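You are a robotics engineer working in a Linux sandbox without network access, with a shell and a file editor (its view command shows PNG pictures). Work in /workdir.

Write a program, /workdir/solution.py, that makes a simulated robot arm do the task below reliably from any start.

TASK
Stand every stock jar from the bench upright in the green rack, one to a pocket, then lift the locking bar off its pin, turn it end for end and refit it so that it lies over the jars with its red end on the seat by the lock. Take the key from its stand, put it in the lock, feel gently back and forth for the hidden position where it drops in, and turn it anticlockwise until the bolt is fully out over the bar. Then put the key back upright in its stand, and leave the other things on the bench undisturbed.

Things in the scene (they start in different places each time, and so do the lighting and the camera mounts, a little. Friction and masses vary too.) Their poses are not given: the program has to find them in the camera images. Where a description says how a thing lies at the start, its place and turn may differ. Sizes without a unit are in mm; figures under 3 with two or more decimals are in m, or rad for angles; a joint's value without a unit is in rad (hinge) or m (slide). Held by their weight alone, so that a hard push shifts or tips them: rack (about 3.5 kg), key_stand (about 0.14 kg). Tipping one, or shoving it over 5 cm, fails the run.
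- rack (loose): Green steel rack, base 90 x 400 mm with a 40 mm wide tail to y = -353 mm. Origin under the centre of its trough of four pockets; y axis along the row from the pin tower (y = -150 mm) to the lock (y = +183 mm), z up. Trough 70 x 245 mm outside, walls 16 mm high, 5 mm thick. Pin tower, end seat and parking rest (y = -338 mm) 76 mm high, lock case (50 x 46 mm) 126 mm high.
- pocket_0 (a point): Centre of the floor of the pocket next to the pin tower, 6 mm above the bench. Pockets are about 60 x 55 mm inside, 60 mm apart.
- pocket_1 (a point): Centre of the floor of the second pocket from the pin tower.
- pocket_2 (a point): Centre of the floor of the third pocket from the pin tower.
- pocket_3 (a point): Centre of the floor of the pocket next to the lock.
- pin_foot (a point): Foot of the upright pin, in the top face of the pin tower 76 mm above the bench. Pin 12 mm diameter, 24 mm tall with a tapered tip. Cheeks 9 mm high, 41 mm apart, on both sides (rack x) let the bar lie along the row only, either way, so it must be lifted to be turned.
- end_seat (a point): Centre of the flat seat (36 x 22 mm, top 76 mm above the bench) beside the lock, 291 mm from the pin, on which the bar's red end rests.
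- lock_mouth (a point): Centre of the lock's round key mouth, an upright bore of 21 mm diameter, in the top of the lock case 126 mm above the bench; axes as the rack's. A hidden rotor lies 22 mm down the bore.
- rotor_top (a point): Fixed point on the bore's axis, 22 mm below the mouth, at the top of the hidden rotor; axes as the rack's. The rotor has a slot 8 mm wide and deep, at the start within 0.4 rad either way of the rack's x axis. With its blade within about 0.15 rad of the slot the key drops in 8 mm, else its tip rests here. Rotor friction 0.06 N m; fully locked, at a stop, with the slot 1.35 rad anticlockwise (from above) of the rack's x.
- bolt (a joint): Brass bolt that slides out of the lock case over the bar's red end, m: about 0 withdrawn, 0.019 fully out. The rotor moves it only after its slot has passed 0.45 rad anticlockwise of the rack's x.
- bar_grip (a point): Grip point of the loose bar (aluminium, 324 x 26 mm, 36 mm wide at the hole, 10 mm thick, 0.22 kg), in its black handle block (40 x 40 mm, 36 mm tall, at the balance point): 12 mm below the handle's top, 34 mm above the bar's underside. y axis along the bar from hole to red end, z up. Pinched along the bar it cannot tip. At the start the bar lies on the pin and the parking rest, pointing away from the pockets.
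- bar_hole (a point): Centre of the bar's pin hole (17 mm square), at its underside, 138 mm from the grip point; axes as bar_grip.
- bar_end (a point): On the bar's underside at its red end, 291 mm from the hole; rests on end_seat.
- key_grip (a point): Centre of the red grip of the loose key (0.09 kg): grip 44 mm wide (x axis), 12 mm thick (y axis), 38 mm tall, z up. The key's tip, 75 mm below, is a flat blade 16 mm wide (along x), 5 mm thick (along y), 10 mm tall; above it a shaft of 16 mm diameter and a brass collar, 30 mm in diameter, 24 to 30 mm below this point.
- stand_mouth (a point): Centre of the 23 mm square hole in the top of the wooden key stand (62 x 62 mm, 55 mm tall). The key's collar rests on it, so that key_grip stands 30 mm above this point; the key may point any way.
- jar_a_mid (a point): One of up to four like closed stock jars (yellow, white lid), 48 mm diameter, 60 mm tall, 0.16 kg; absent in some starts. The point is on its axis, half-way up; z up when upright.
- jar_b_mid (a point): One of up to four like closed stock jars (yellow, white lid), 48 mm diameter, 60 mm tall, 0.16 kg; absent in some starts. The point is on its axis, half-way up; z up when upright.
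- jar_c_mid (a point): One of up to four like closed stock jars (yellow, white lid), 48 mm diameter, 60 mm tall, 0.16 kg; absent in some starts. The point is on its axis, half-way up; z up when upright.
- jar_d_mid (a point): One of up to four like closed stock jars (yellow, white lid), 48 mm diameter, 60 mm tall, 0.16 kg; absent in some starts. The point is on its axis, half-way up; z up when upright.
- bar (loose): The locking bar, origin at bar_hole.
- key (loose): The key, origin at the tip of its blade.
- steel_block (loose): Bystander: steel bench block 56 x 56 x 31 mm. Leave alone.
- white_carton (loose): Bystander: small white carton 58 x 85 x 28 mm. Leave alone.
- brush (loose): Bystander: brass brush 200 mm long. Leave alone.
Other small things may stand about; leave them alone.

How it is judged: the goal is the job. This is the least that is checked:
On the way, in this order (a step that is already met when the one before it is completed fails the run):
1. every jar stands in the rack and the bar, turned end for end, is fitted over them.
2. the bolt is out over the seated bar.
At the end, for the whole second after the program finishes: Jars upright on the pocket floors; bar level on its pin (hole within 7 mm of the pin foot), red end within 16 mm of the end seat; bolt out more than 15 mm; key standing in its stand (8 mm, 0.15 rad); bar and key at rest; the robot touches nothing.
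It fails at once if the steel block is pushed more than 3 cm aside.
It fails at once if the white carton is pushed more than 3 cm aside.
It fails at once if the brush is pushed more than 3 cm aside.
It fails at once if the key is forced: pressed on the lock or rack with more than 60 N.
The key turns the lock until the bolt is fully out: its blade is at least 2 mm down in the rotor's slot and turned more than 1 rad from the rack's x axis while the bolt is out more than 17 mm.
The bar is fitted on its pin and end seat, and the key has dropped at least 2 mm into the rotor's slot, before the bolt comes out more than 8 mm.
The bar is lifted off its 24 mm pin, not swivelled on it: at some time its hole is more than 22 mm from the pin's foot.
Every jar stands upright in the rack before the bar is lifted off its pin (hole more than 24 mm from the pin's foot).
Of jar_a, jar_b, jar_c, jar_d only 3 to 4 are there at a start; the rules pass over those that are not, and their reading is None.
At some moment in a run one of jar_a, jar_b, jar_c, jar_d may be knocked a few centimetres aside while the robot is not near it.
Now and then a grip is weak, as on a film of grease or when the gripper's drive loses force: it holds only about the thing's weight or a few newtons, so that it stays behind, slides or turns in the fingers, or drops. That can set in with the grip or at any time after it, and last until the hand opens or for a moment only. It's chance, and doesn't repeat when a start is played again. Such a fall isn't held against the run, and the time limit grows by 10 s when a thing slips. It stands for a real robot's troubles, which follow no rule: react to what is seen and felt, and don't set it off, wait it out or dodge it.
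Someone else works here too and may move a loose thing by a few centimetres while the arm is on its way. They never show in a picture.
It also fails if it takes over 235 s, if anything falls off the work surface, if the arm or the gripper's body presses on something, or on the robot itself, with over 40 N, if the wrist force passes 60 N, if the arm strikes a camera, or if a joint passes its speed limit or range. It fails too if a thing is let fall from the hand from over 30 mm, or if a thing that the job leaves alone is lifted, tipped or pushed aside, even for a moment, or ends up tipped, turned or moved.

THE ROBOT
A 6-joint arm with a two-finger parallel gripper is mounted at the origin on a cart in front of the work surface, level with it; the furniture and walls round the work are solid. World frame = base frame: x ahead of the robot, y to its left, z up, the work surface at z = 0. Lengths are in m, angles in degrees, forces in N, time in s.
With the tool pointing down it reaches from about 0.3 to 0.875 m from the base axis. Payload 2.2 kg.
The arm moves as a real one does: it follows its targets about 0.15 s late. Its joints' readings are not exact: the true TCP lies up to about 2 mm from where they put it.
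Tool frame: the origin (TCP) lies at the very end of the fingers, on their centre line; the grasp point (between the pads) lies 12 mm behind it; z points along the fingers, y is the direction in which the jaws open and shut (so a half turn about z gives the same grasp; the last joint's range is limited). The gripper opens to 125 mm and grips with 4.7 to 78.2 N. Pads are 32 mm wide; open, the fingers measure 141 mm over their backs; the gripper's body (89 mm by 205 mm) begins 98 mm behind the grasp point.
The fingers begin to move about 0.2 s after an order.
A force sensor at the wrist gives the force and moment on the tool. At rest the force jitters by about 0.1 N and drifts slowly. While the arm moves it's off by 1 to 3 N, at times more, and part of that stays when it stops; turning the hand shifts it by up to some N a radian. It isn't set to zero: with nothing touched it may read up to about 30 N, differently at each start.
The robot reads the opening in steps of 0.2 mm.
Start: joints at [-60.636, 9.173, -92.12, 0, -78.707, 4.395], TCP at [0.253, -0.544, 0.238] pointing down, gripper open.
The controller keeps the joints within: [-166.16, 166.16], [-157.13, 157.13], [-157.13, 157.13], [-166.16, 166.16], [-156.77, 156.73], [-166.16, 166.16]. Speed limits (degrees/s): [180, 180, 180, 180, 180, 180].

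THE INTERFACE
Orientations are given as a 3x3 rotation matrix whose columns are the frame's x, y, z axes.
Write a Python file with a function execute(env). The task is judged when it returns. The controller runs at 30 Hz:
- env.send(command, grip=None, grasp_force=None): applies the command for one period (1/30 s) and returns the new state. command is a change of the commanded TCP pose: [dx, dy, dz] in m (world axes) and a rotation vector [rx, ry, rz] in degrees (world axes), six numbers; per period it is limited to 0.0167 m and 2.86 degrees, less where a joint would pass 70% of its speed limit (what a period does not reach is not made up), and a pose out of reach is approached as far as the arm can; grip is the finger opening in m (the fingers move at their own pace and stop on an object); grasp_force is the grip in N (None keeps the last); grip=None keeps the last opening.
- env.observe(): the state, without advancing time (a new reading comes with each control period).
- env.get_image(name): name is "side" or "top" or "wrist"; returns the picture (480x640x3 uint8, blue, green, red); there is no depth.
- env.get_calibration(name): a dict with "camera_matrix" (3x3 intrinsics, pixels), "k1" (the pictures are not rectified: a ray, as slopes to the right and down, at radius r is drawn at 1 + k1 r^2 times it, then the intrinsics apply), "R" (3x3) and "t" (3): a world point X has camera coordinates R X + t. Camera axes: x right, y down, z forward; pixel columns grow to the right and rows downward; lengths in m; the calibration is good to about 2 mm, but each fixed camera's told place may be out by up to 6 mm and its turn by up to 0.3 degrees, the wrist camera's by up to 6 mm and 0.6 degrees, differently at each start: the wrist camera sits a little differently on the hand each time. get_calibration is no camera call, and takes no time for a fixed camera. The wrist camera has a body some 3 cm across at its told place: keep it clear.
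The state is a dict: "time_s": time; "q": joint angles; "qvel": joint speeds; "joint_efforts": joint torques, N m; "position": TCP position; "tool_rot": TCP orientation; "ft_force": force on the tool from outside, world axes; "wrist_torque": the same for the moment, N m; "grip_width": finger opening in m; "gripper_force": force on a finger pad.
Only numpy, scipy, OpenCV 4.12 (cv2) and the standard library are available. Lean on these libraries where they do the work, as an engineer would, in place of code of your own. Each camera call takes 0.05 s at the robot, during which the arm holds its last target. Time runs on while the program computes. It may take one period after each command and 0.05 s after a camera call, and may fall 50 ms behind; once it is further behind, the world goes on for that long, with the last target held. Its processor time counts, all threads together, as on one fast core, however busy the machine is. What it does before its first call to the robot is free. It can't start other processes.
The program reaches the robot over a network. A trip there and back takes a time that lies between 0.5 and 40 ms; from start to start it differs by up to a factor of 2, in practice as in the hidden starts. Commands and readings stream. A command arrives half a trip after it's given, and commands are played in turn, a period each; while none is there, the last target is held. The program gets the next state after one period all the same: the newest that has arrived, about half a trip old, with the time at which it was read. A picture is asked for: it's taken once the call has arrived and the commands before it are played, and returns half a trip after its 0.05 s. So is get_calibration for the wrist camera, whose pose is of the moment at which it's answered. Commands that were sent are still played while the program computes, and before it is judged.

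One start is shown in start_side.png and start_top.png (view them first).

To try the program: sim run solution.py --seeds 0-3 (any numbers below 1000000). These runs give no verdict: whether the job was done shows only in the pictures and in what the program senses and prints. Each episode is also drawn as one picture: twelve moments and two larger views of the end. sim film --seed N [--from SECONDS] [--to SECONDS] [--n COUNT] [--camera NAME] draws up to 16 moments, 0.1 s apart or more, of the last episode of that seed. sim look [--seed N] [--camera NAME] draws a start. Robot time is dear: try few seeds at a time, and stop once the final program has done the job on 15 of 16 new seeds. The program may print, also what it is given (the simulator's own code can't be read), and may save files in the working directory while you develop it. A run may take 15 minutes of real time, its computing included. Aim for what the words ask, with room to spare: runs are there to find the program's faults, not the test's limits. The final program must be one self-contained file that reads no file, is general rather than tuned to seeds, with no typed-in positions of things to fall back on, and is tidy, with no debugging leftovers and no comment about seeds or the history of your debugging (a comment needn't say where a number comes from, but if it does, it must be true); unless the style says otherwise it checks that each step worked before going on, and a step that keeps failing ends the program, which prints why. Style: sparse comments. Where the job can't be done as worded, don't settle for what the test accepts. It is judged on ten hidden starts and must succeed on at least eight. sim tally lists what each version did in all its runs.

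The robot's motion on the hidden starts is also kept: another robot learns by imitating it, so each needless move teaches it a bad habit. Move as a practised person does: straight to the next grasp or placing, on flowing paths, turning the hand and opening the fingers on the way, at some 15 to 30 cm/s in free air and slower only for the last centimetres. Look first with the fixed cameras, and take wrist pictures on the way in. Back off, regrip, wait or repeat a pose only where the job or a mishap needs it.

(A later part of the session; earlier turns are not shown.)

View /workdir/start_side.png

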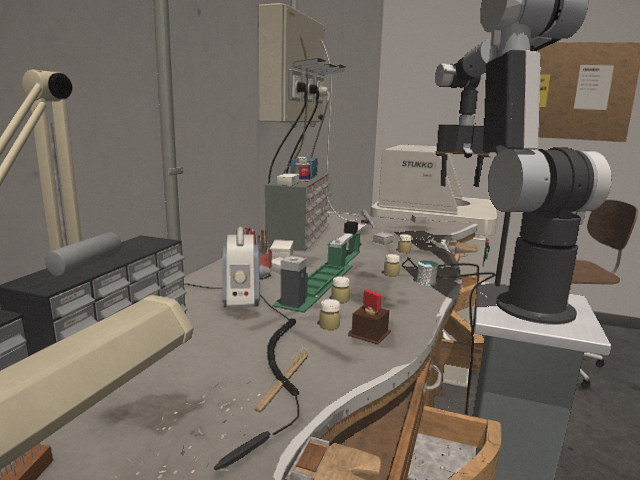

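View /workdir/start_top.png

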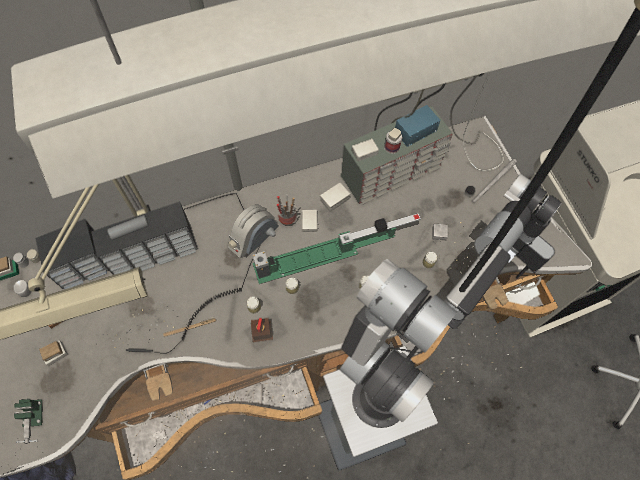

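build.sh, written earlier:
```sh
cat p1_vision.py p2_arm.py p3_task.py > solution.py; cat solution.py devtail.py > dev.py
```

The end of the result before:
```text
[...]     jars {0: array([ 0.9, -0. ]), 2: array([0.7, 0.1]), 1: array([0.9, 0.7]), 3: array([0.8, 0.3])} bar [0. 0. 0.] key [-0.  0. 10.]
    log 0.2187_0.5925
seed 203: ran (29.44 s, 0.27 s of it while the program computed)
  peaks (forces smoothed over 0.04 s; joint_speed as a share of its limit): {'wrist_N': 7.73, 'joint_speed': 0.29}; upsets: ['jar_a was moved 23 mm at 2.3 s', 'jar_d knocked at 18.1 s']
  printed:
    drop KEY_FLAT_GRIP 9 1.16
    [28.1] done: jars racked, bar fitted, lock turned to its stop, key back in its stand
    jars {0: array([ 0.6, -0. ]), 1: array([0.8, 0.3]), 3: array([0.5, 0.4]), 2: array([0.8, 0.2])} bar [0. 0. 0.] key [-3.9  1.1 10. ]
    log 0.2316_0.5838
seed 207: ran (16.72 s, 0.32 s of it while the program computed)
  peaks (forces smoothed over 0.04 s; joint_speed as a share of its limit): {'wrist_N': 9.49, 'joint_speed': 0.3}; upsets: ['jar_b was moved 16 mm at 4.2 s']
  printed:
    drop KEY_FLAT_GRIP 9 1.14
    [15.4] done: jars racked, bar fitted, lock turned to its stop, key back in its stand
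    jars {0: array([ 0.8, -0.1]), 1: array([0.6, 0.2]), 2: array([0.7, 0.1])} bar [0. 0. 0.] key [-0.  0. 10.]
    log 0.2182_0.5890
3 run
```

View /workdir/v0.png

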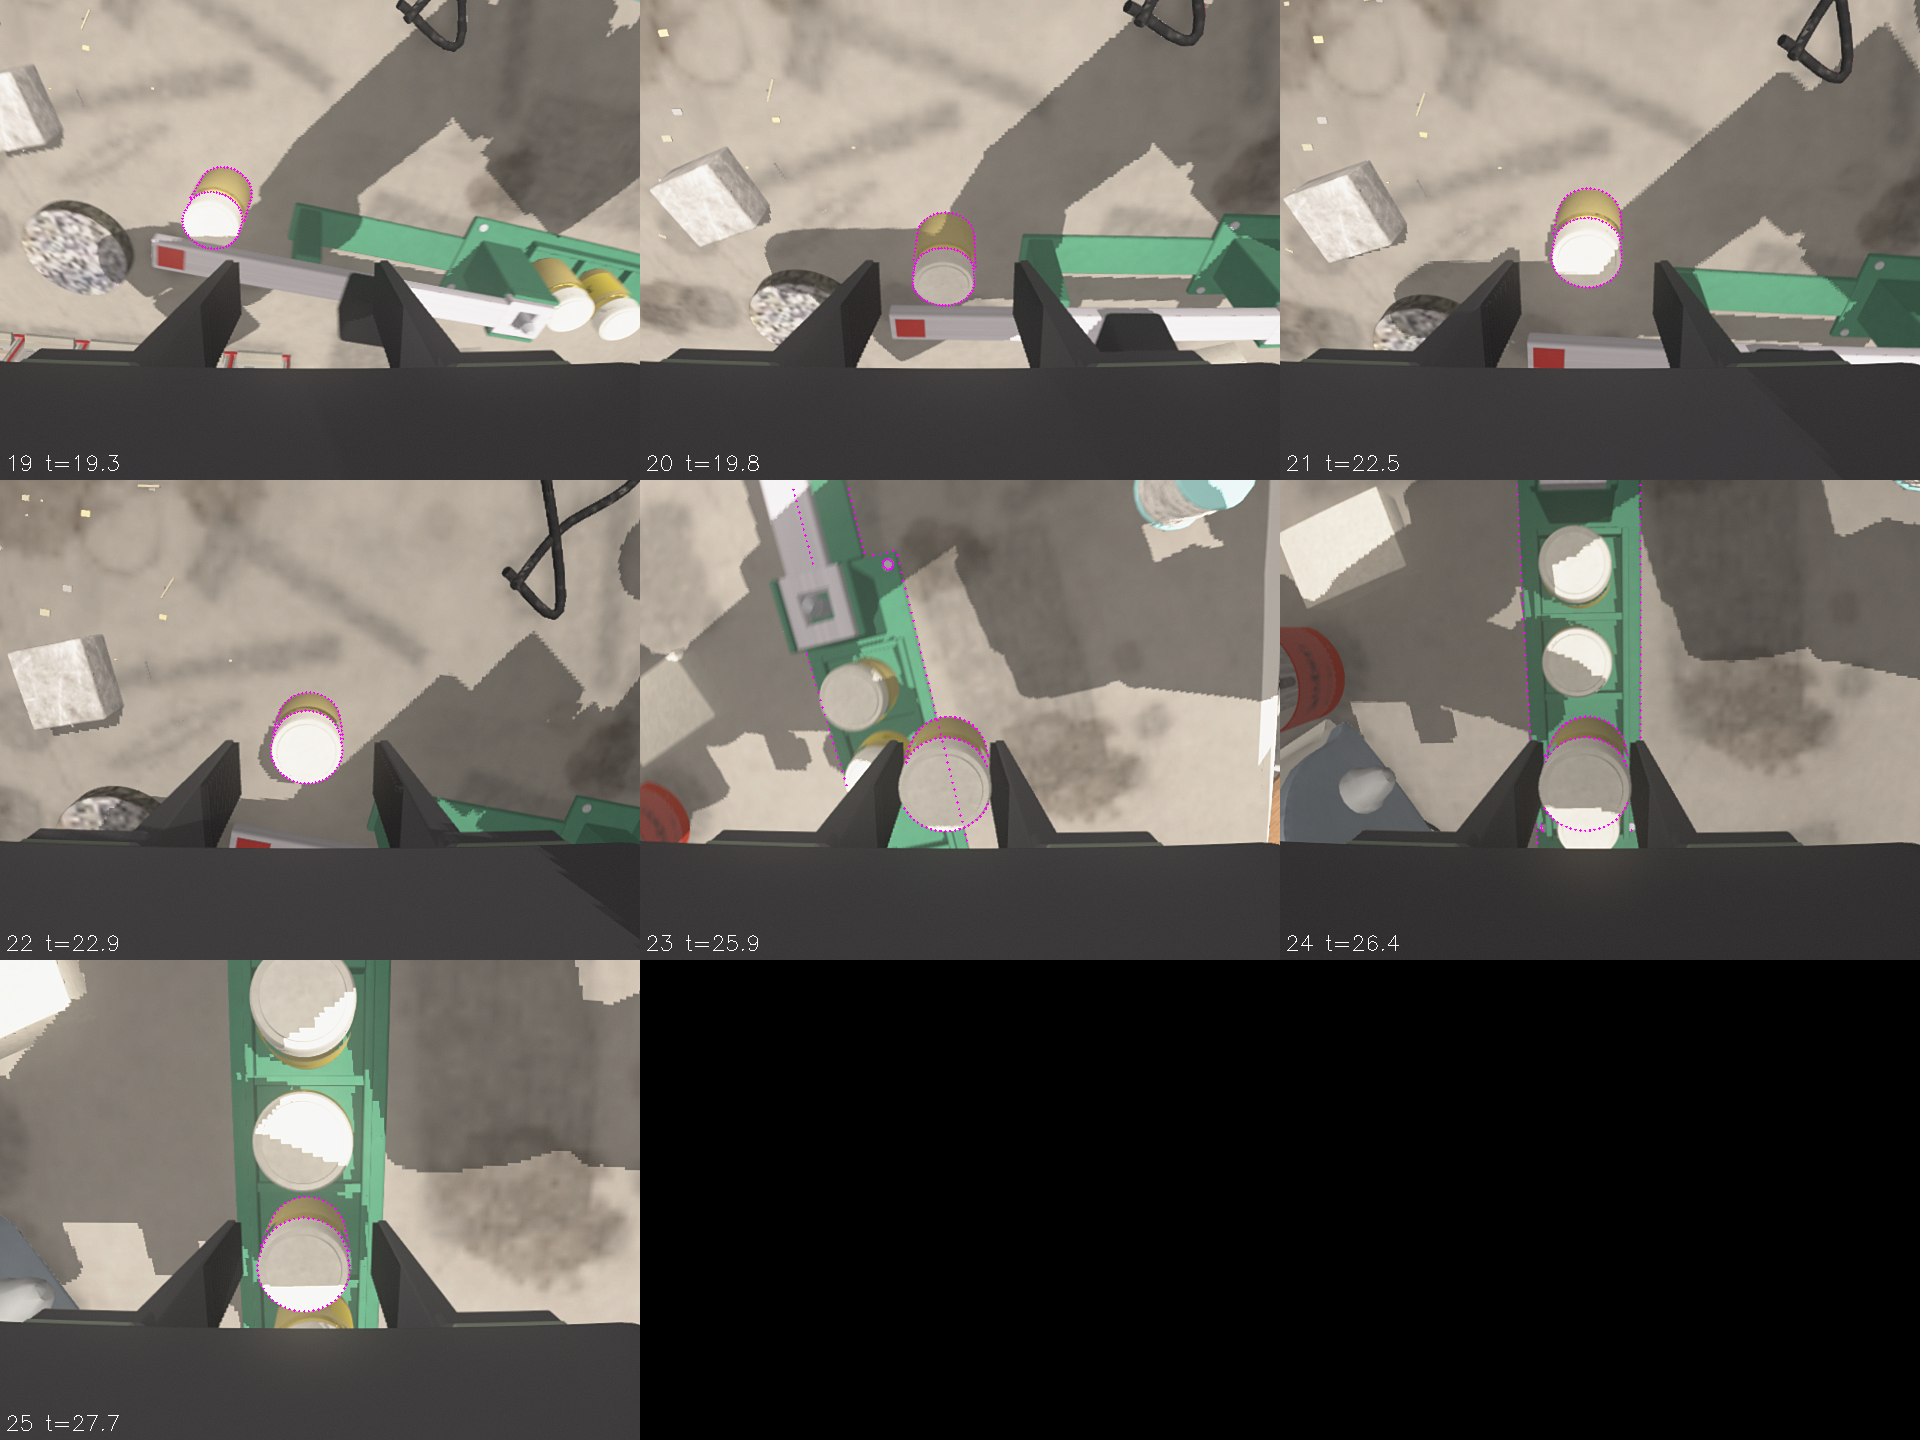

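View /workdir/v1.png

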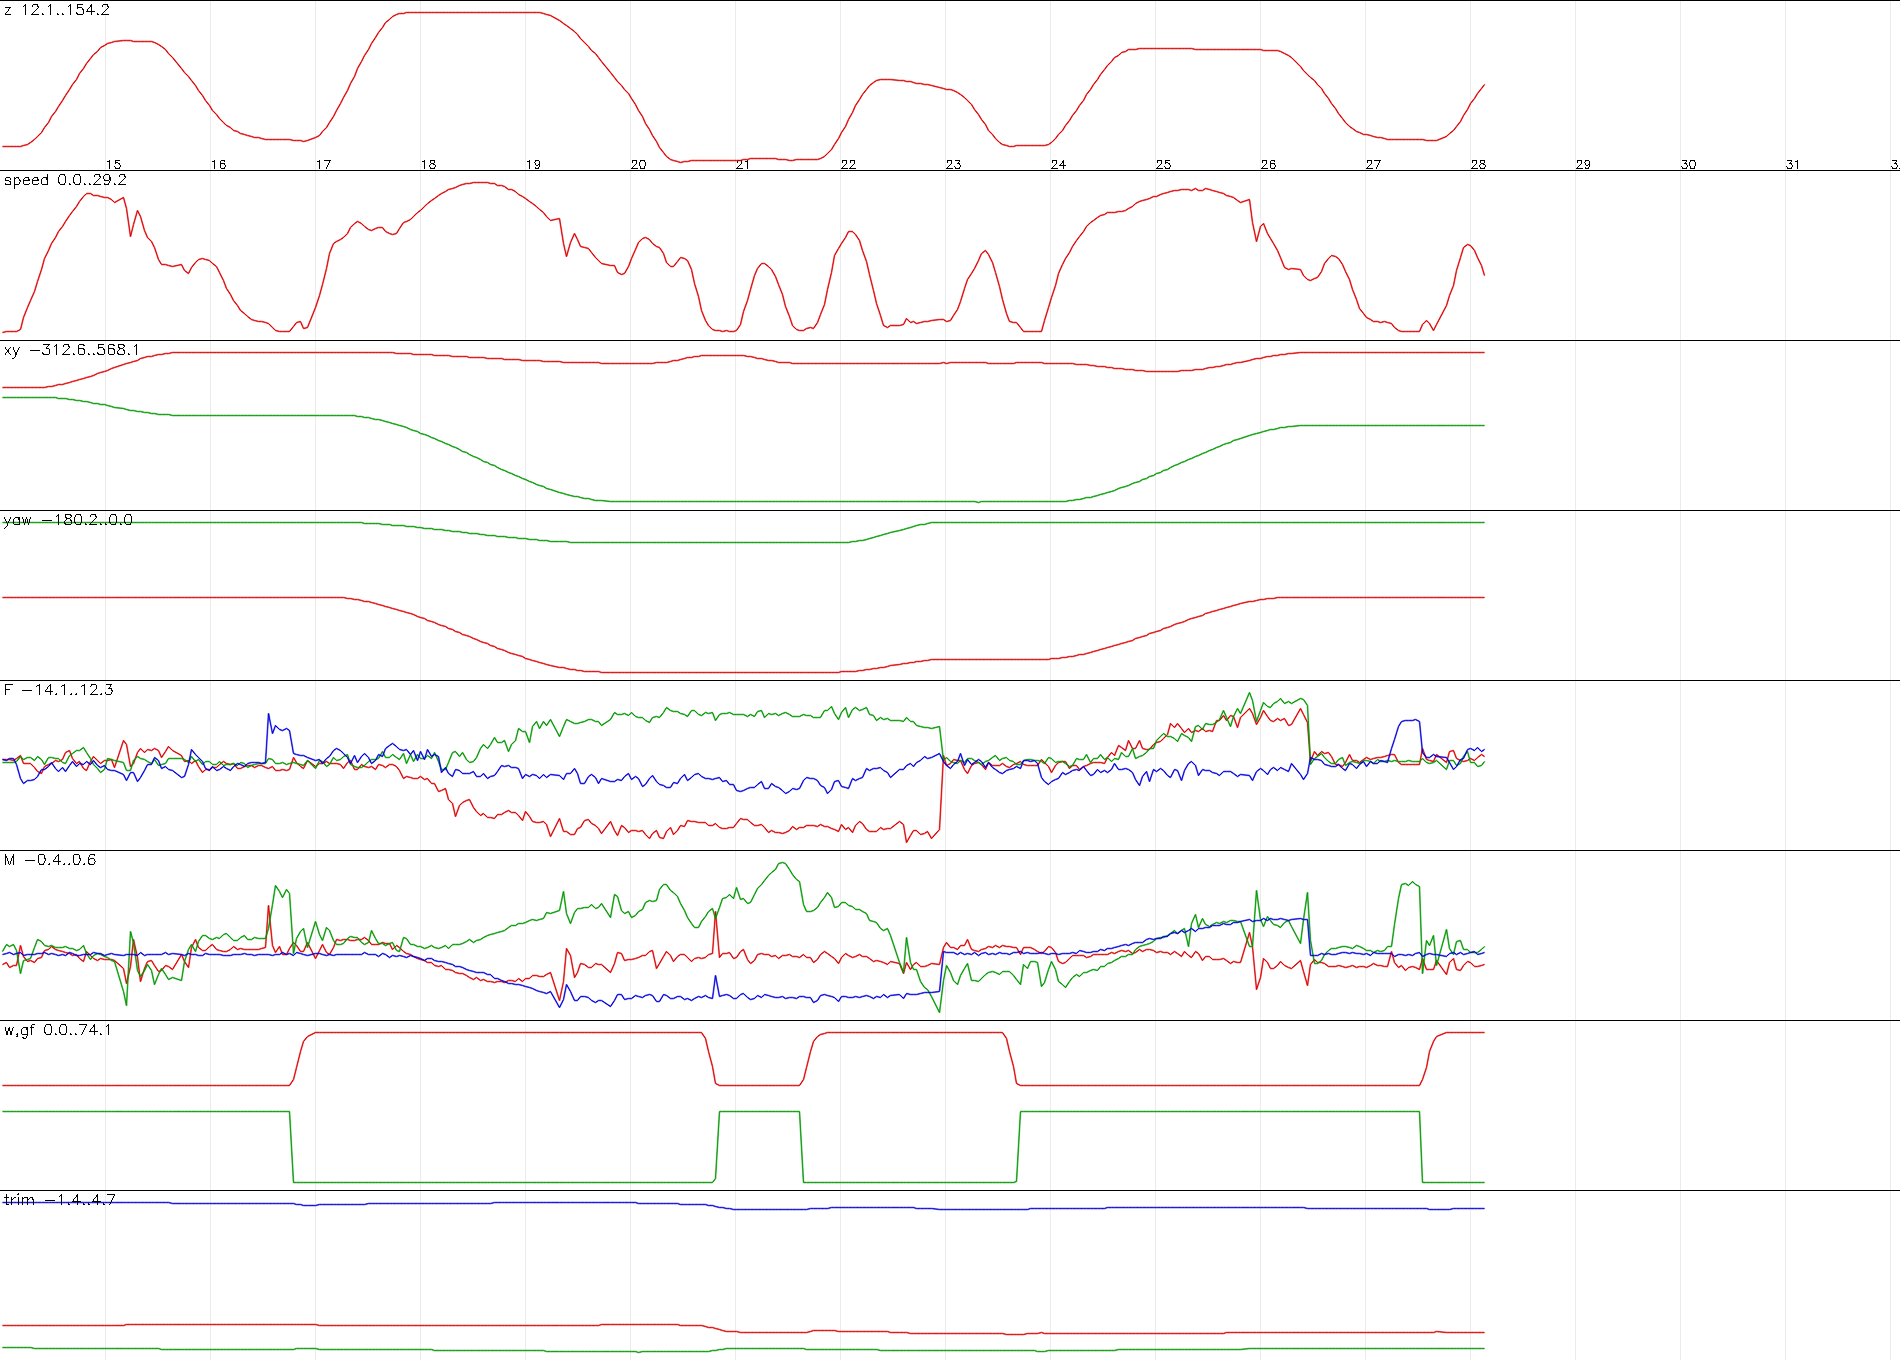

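```bash
cd /workdir && sh build.sh; awk 'length>120{print FILENAME": "FNR}' solution.py; md5sum solution.py; sim run solution.py --seeds 300-307 2>&1 | tee final_a.txt | grep -v 'drawn\|printed'; cat > ends.py <<'E'
import cv2,numpy as np,sys,re
ims=[]
for s,p in re.findall(r'seed (\d+) drawn, picture: (\S+)',open(sys.argv[1]).read()):
    im=cv2.imread(p); t=cv2.resize(im[775:1025,700:1130],None,fx=1.5,fy=1.5,interpolation=cv2.INTER_CUBIC)
    w=cv2.resize(im[675:1050,130:470],(340,375)); a=np.hstack([t,w]); cv2.putText(a,s,(5,25),0,.9,(0,255,255),2); ims.append(a)
if len(ims)%2: ims.append(ims[0]*0)
cv2.imwrite('v0.png',np.vstack([np.hstack(ims[i:i+2]) for i in range(0,len(ims),2)]))
E
python3 ends.py final_a.txt
```

View /workdir/v0.png

```text
4784979d1c7b548137abad9a99928e69  solution.py
seed 300: ran (43.8 s, 0.26 s of it while the program computed)
  peaks (forces smoothed over 0.04 s; joint_speed as a share of its limit): {'wrist_N': 9.64, 'joint_speed': 0.52}; upsets: ['jar_a was moved 15 mm at 4.3 s']
    done: jars racked, bar fitted, lock turned to its stop, key back in its stand
seed 301: ran (40.47 s, 0.28 s of it while the program computed)
  peaks (forces smoothed over 0.04 s; joint_speed as a share of its limit): {'wrist_N': 7.45, 'joint_speed': 0.43}; upsets: ['jar_b was moved 23 mm at 4.6 s']
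    done: jars racked, bar fitted, lock turned to its stop, key back in its stand
seed 302: ran (48.77 s, 0.27 s of it while the program computed)
  peaks (forces smoothed over 0.04 s; joint_speed as a share of its limit): {'wrist_N': 7.3, 'joint_speed': 0.47}; upsets: ['jar_a was moved 35 mm at 7.2 s']
    done: jars racked, bar fitted, lock turned to its stop, key back in its stand
seed 303: ran (50.98 s, 0.28 s of it while the program computed)
  peaks (forces smoothed over 0.04 s; joint_speed as a share of its limit): {'wrist_N': 6.98, 'joint_speed': 0.48}; upsets: ['jar_d knocked at 46.2 s']
    racking a jar: it slipped from the fingers
    done: jars racked, bar fitted, lock turned to its stop, key back in its stand
seed 304: ran (42.15 s, 0.24 s of it while the program computed)
  peaks (forces smoothed over 0.04 s; joint_speed as a share of its limit): {'wrist_N': 9.55, 'joint_speed': 0.5}
    done: jars racked, bar fitted, lock turned to its stop, key back in its stand
seed 305: ran (48.27 s, 0.23 s of it while the program computed)
  peaks (forces smoothed over 0.04 s; joint_speed as a share of its limit): {'wrist_N': 6.76, 'joint_speed': 0.47}; upsets: ['jar_a was moved 32 mm at 2.0 s', 'jar_b knocked at 18.0 s']
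    done: jars racked, bar fitted, lock turned to its stop, key back in its stand
seed 306: ran (41.96 s, 0.22 s of it while the program computed)
  peaks (forces smoothed over 0.04 s; joint_speed as a share of its limit): {'wrist_N': 8.65, 'joint_speed': 0.5}; upsets: ['jar_a was moved 31 mm at 1.9 s']
    done: jars racked, bar fitted, lock turned to its stop, key back in its stand
seed 307: ran (42.32 s, 0.24 s of it while the program computed)
  peaks (forces smoothed over 0.04 s; joint_speed as a share of its limit): {'wrist_N': 6.32, 'joint_speed': 0.46}
    done: jars racked, bar fitted, lock turned to its stop, key back in its stand
8 run
```

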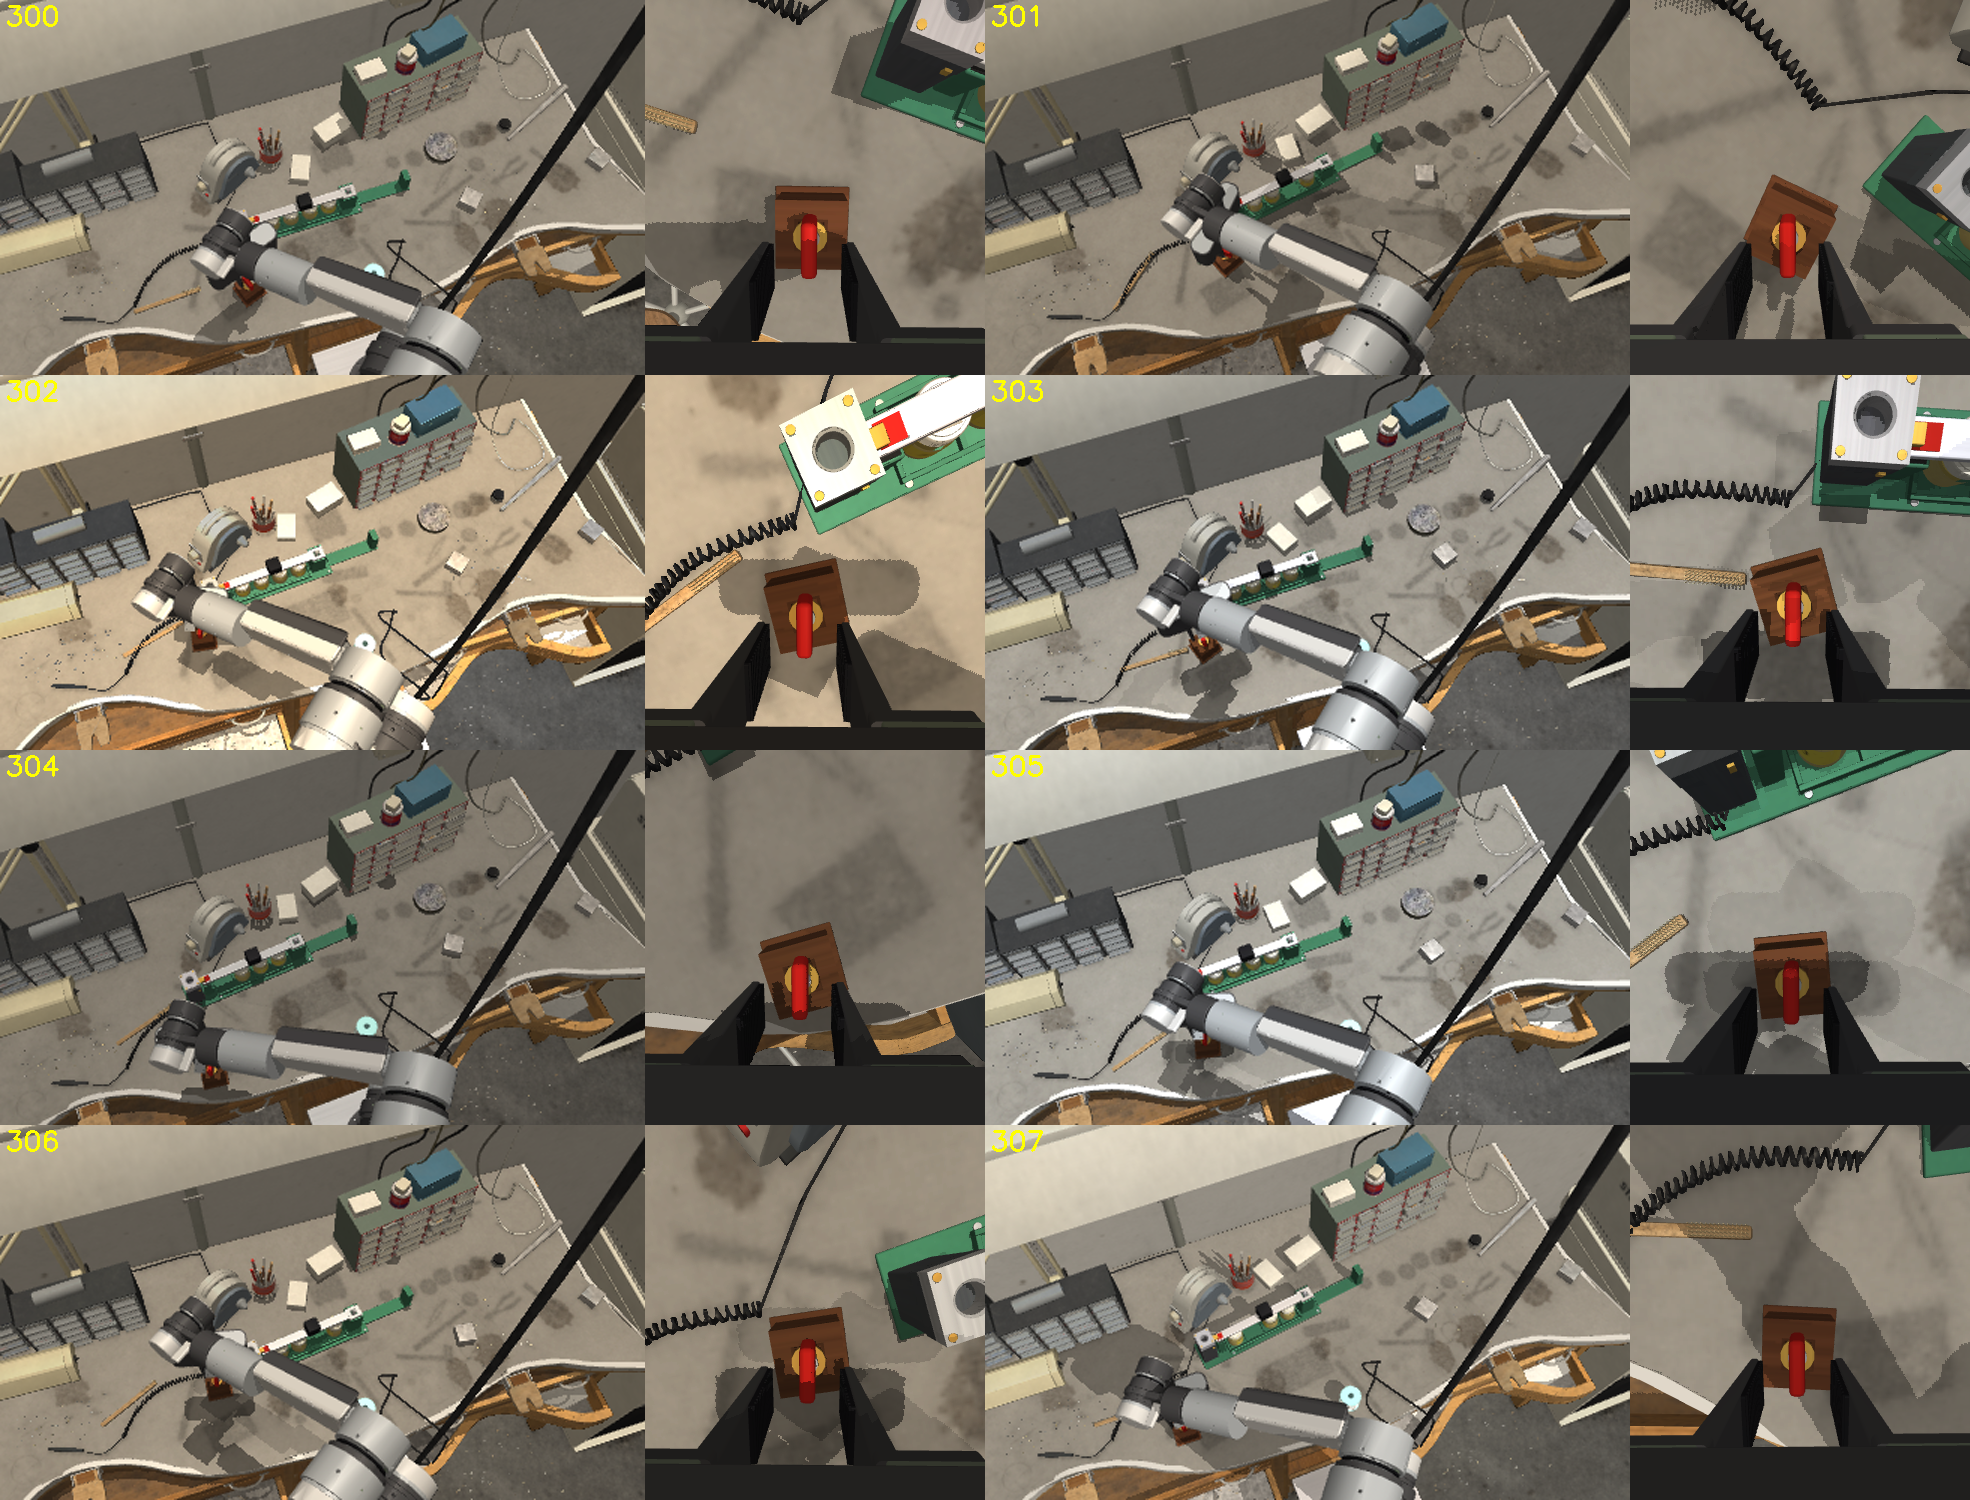

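```bash
cd /workdir && sim run solution.py --seeds 308-315 2>&1 | tee final_b.txt | grep -v 'drawn\|printed'; python3 ends.py final_b.txt
```

View /workdir/v0.png

```text
seed 308: ran (48.33 s, 0.25 s of it while the program computed)
  peaks (forces smoothed over 0.04 s; joint_speed as a share of its limit): {'wrist_N': 6.72, 'joint_speed': 0.5}; upsets: ['jar_a was moved 21 mm at 1.6 s', 'jar_b knocked at 42.4 s']
    racking a jar: it slipped from the fingers
    done: jars racked, bar fitted, lock turned to its stop, key back in its stand
seed 309: ran (44.92 s, 0.28 s of it while the program computed)
  peaks (forces smoothed over 0.04 s; joint_speed as a share of its limit): {'wrist_N': 6.85, 'joint_speed': 0.49}; upsets: ['jar_a knocked at 32.2 s']
    turning the lock: it slipped from the fingers
    done: jars racked, bar fitted, lock turned to its stop, key back in its stand
seed 310: ran (48.26 s, 0.25 s of it while the program computed)
  peaks (forces smoothed over 0.04 s; joint_speed as a share of its limit): {'wrist_N': 7.49, 'joint_speed': 0.47}
    done: jars racked, bar fitted, lock turned to its stop, key back in its stand
seed 311: ran (49.49 s, 0.27 s of it while the program computed)
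  peaks (forces smoothed over 0.04 s; joint_speed as a share of its limit): {'wrist_N': 6.88, 'joint_speed': 0.51}; upsets: ['jar_b knocked at 30.7 s']
    turning the lock: it slipped from the fingers
    done: jars racked, bar fitted, lock turned to its stop, key back in its stand
seed 312: ran (48.28 s, 0.25 s of it while the program computed)
  peaks (forces smoothed over 0.04 s; joint_speed as a share of its limit): {'wrist_N': 7.27, 'joint_speed': 0.5}; upsets: ['jar_a was moved 31 mm at 14.1 s', 'jar_b knocked at 18.8 s']
    racking a jar: it slipped from the fingers
    done: jars racked, bar fitted, lock turned to its stop, key back in its stand
seed 313: ran (48.59 s, 0.22 s of it while the program computed)
  peaks (forces smoothed over 0.04 s; joint_speed as a share of its limit): {'wrist_N': 7.13, 'joint_speed': 0.48}; upsets: ['jar_a was moved 16 mm at 1.4 s', 'jar_d knocked at 44.2 s']
    done: jars racked, bar fitted, lock turned to its stop, key back in its stand
seed 314: ran (46.7 s, 0.26 s of it while the program computed)
  peaks (forces smoothed over 0.04 s; joint_speed as a share of its limit): {'wrist_N': 7.09, 'joint_speed': 0.47}; upsets: ['jar_a was moved 18 mm at 7.5 s', 'jar_c knocked at 31.1 s']
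    done: jars racked, bar fitted, lock turned to its stop, key back in its stand
seed 315: ran (41.71 s, 0.24 s of it while the program computed)
  peaks (forces smoothed over 0.04 s; joint_speed as a share of its limit): {'wrist_N': 5.61, 'joint_speed': 0.45}
    done: jars racked, bar fitted, lock turned to its stop, key back in its stand
8 run
```

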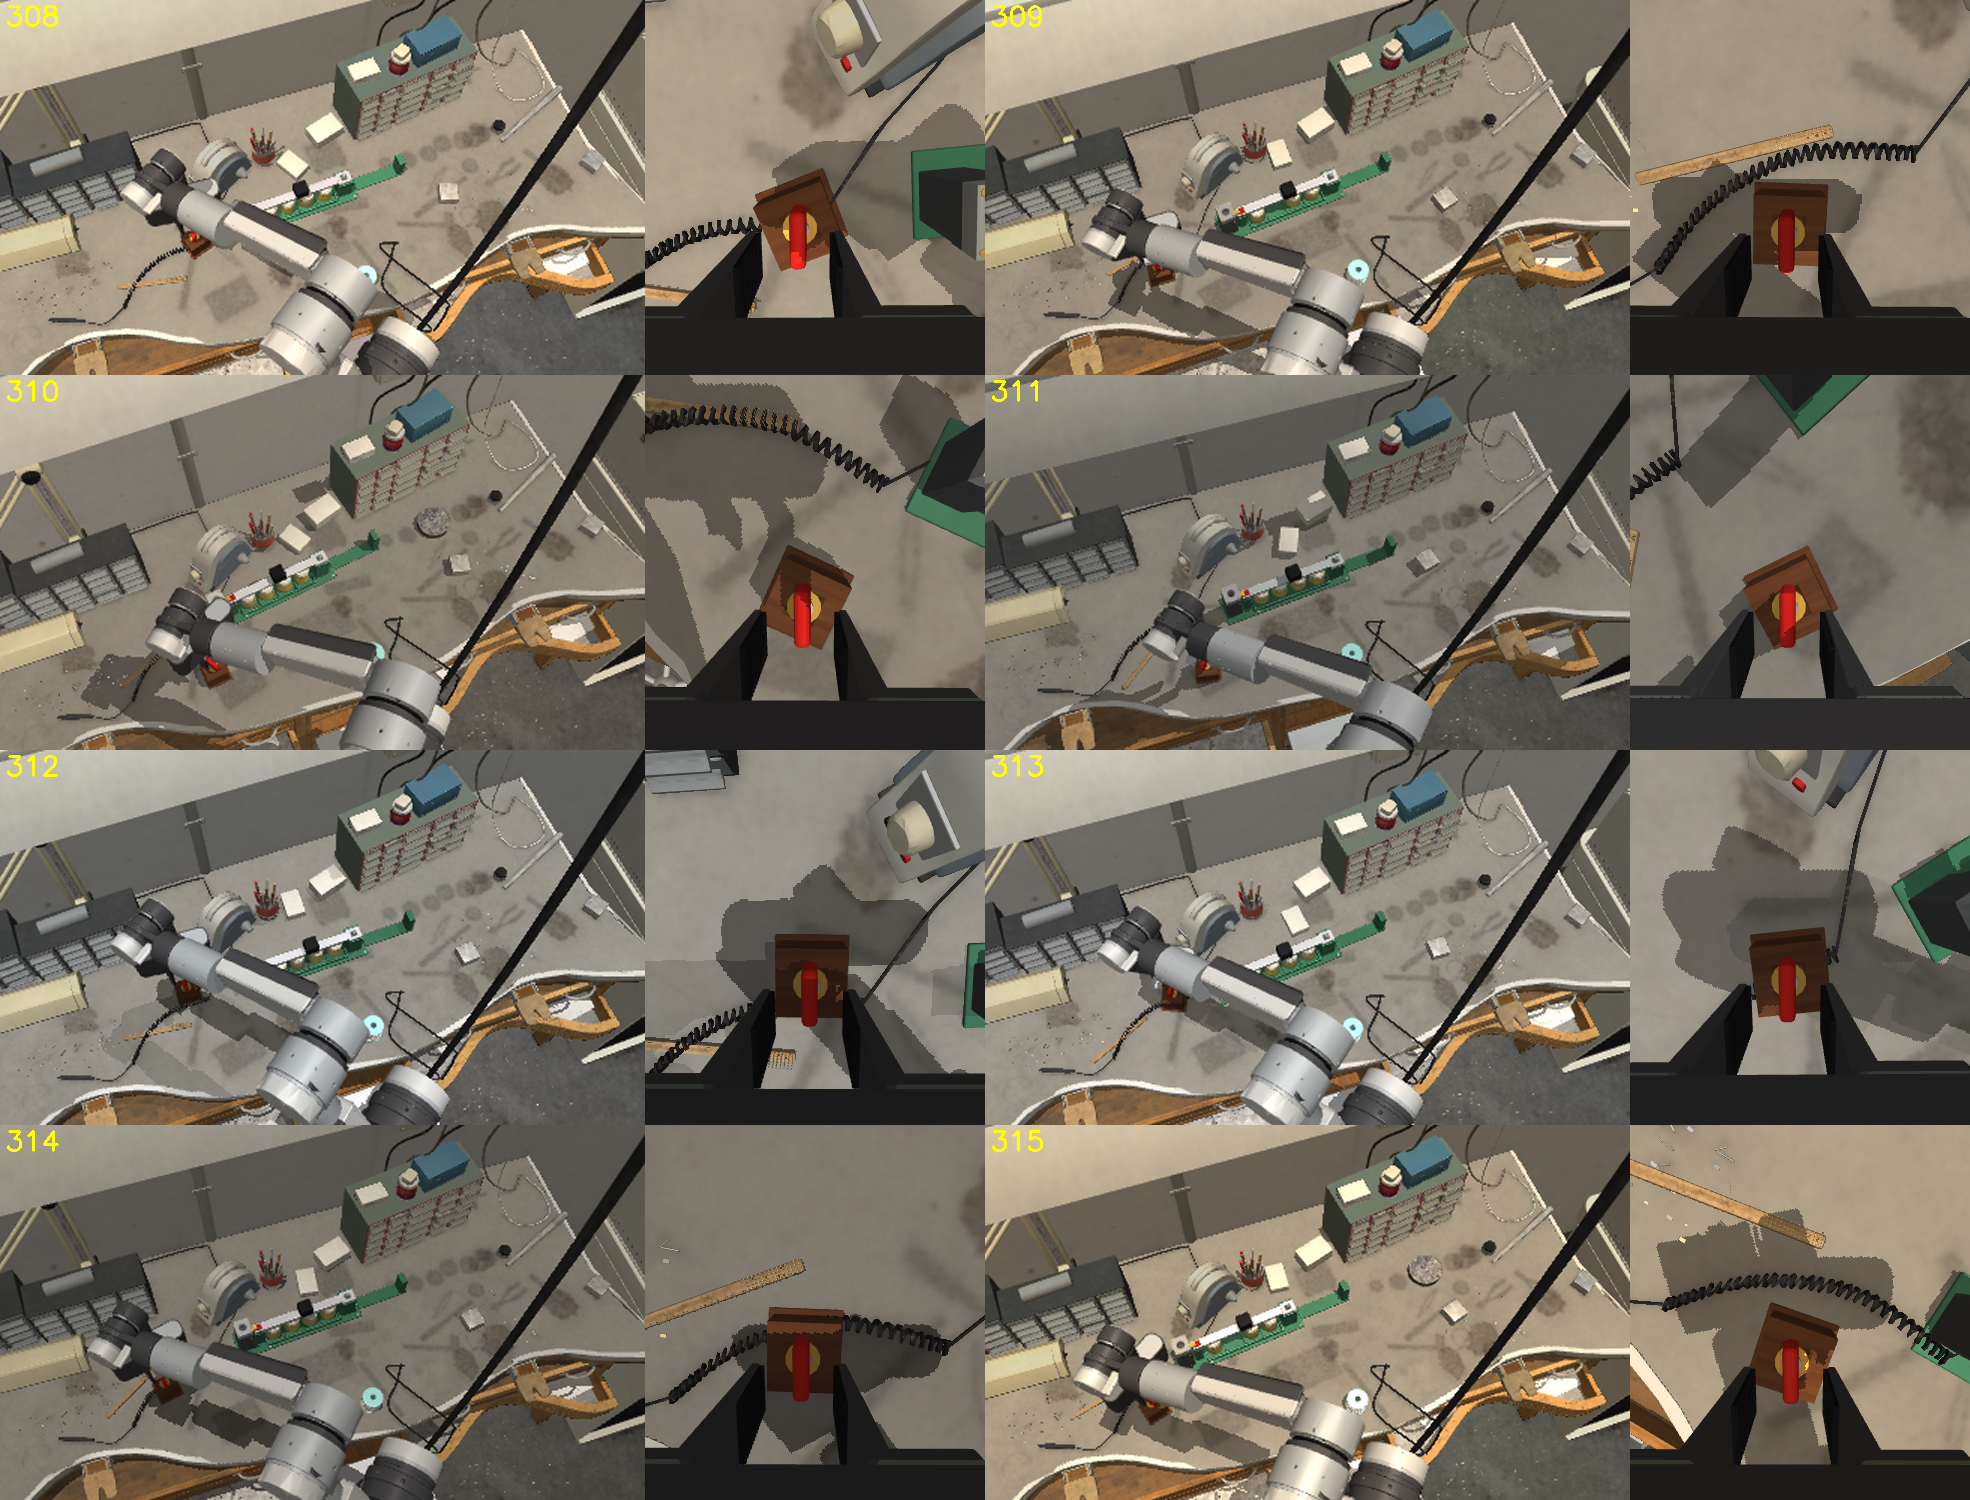

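```bash
cd /workdir && python3 - <<'E'
import cv2,numpy as np,re
ims=[]
for s,p in re.findall(r'seed (\d+) drawn, picture: (\S+)',open('final_a.txt').read()+open('final_b.txt').read()):
    im=cv2.imread(p); a=cv2.resize(im[450+80:450+190,900+95:900+245],None,fx=3.2,fy=3.2,interpolation=cv2.INTER_CUBIC); cv2.putText(a,s,(5,25),0,.9,(0,255,255),2); ims.append(a)
cv2.imwrite('v0.png',np.vstack([np.hstack(ims[i:i+4]) for i in range(0,16,4)]))
E
sim tally | tail -9; md5sum solution.py; grep -n 'print(\|open(\|seed\|^import\|^from' solution.py; cat final_a.txt final_b.txt | grep -c 'moved'; cat final_a.txt final_b.txt | grep -c knocked
```

View /workdir/v0.png

```text
version 15, drop.py: 2 runs, on seeds 26-27; peak wrist force 13 N, highest fall 98 mm, largest shift of a thing to be left alone 0 mm
version 16, drop.py: 3 runs, on seeds 29-31; peak wrist force 60 N, highest fall 132 mm, largest shift of a thing to be left alone 0 mm
version 17, dev.py: 3 runs, on seeds 29,32-33; peak wrist force 8 N, highest fall 0 mm, largest shift of a thing to be left alone 0 mm
version 18, solution.py: 10 runs, on seeds 100-109; peak wrist force 19 N, highest fall 0 mm, largest shift of a thing to be left alone 0 mm
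version 19, drop.py: 1 runs, on seeds 106; peak wrist force 7 N, highest fall 0 mm, largest shift of a thing to be left alone 0 mm
version 20, drop.py: 9 runs, on seeds 34,106,201,203,207; peak wrist force 11 N, highest fall 80 mm, largest shift of a thing to be left alone 0 mm
version 21, solution.py: 8 runs, on seeds 200-207; peak wrist force 11 N, highest fall 0 mm, largest shift of a thing to be left alone 0 mm
version 22, drop.py: 3 runs, on seeds 201,203,207; peak wrist force 10 N, highest fall 0 mm, largest shift of a thing to be left alone 0 mm
version 23, solution.py as it stands: 16 runs, on seeds 300-315; peak wrist force 10 N, highest fall 0 mm, largest shift of a thing to be left alone 0 mm
4784979d1c7b548137abad9a99928e69  solution.py
2:import itertools
3:import time
4:from collections import namedtuple
6:import cv2
7:import numpy as np
8:from scipy.optimize import least_squares
9:from scipy.spatial.transform import Rotation
991:                print(f"{what}: {trouble}")
1580:        print("done: jars racked, bar fitted, lock turned to its stop, key back in its stand")
1582:        print("stopped:", trouble)
9
8
```

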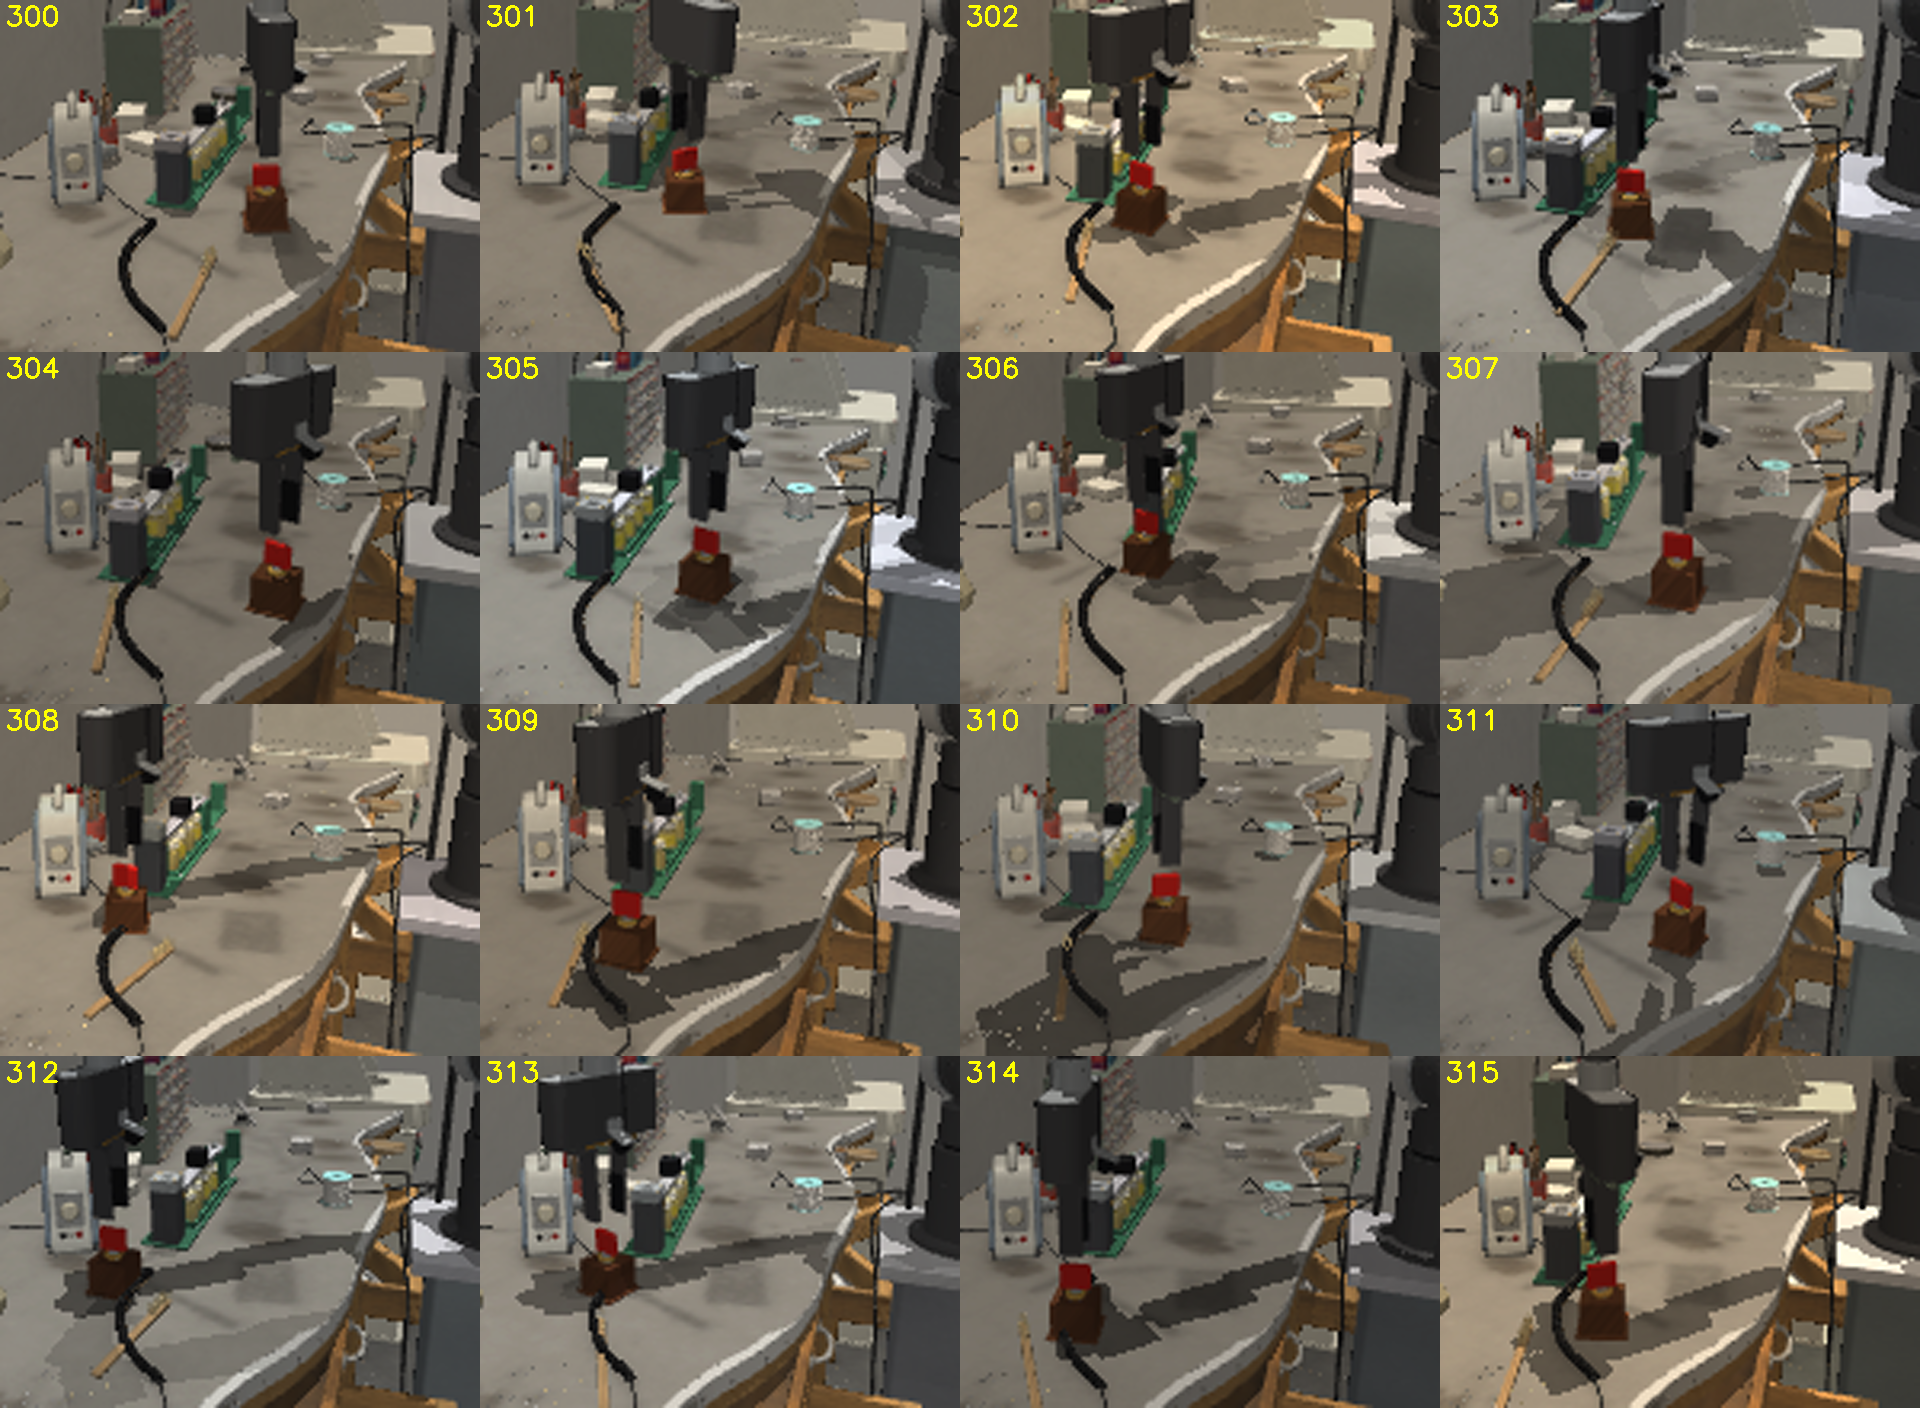

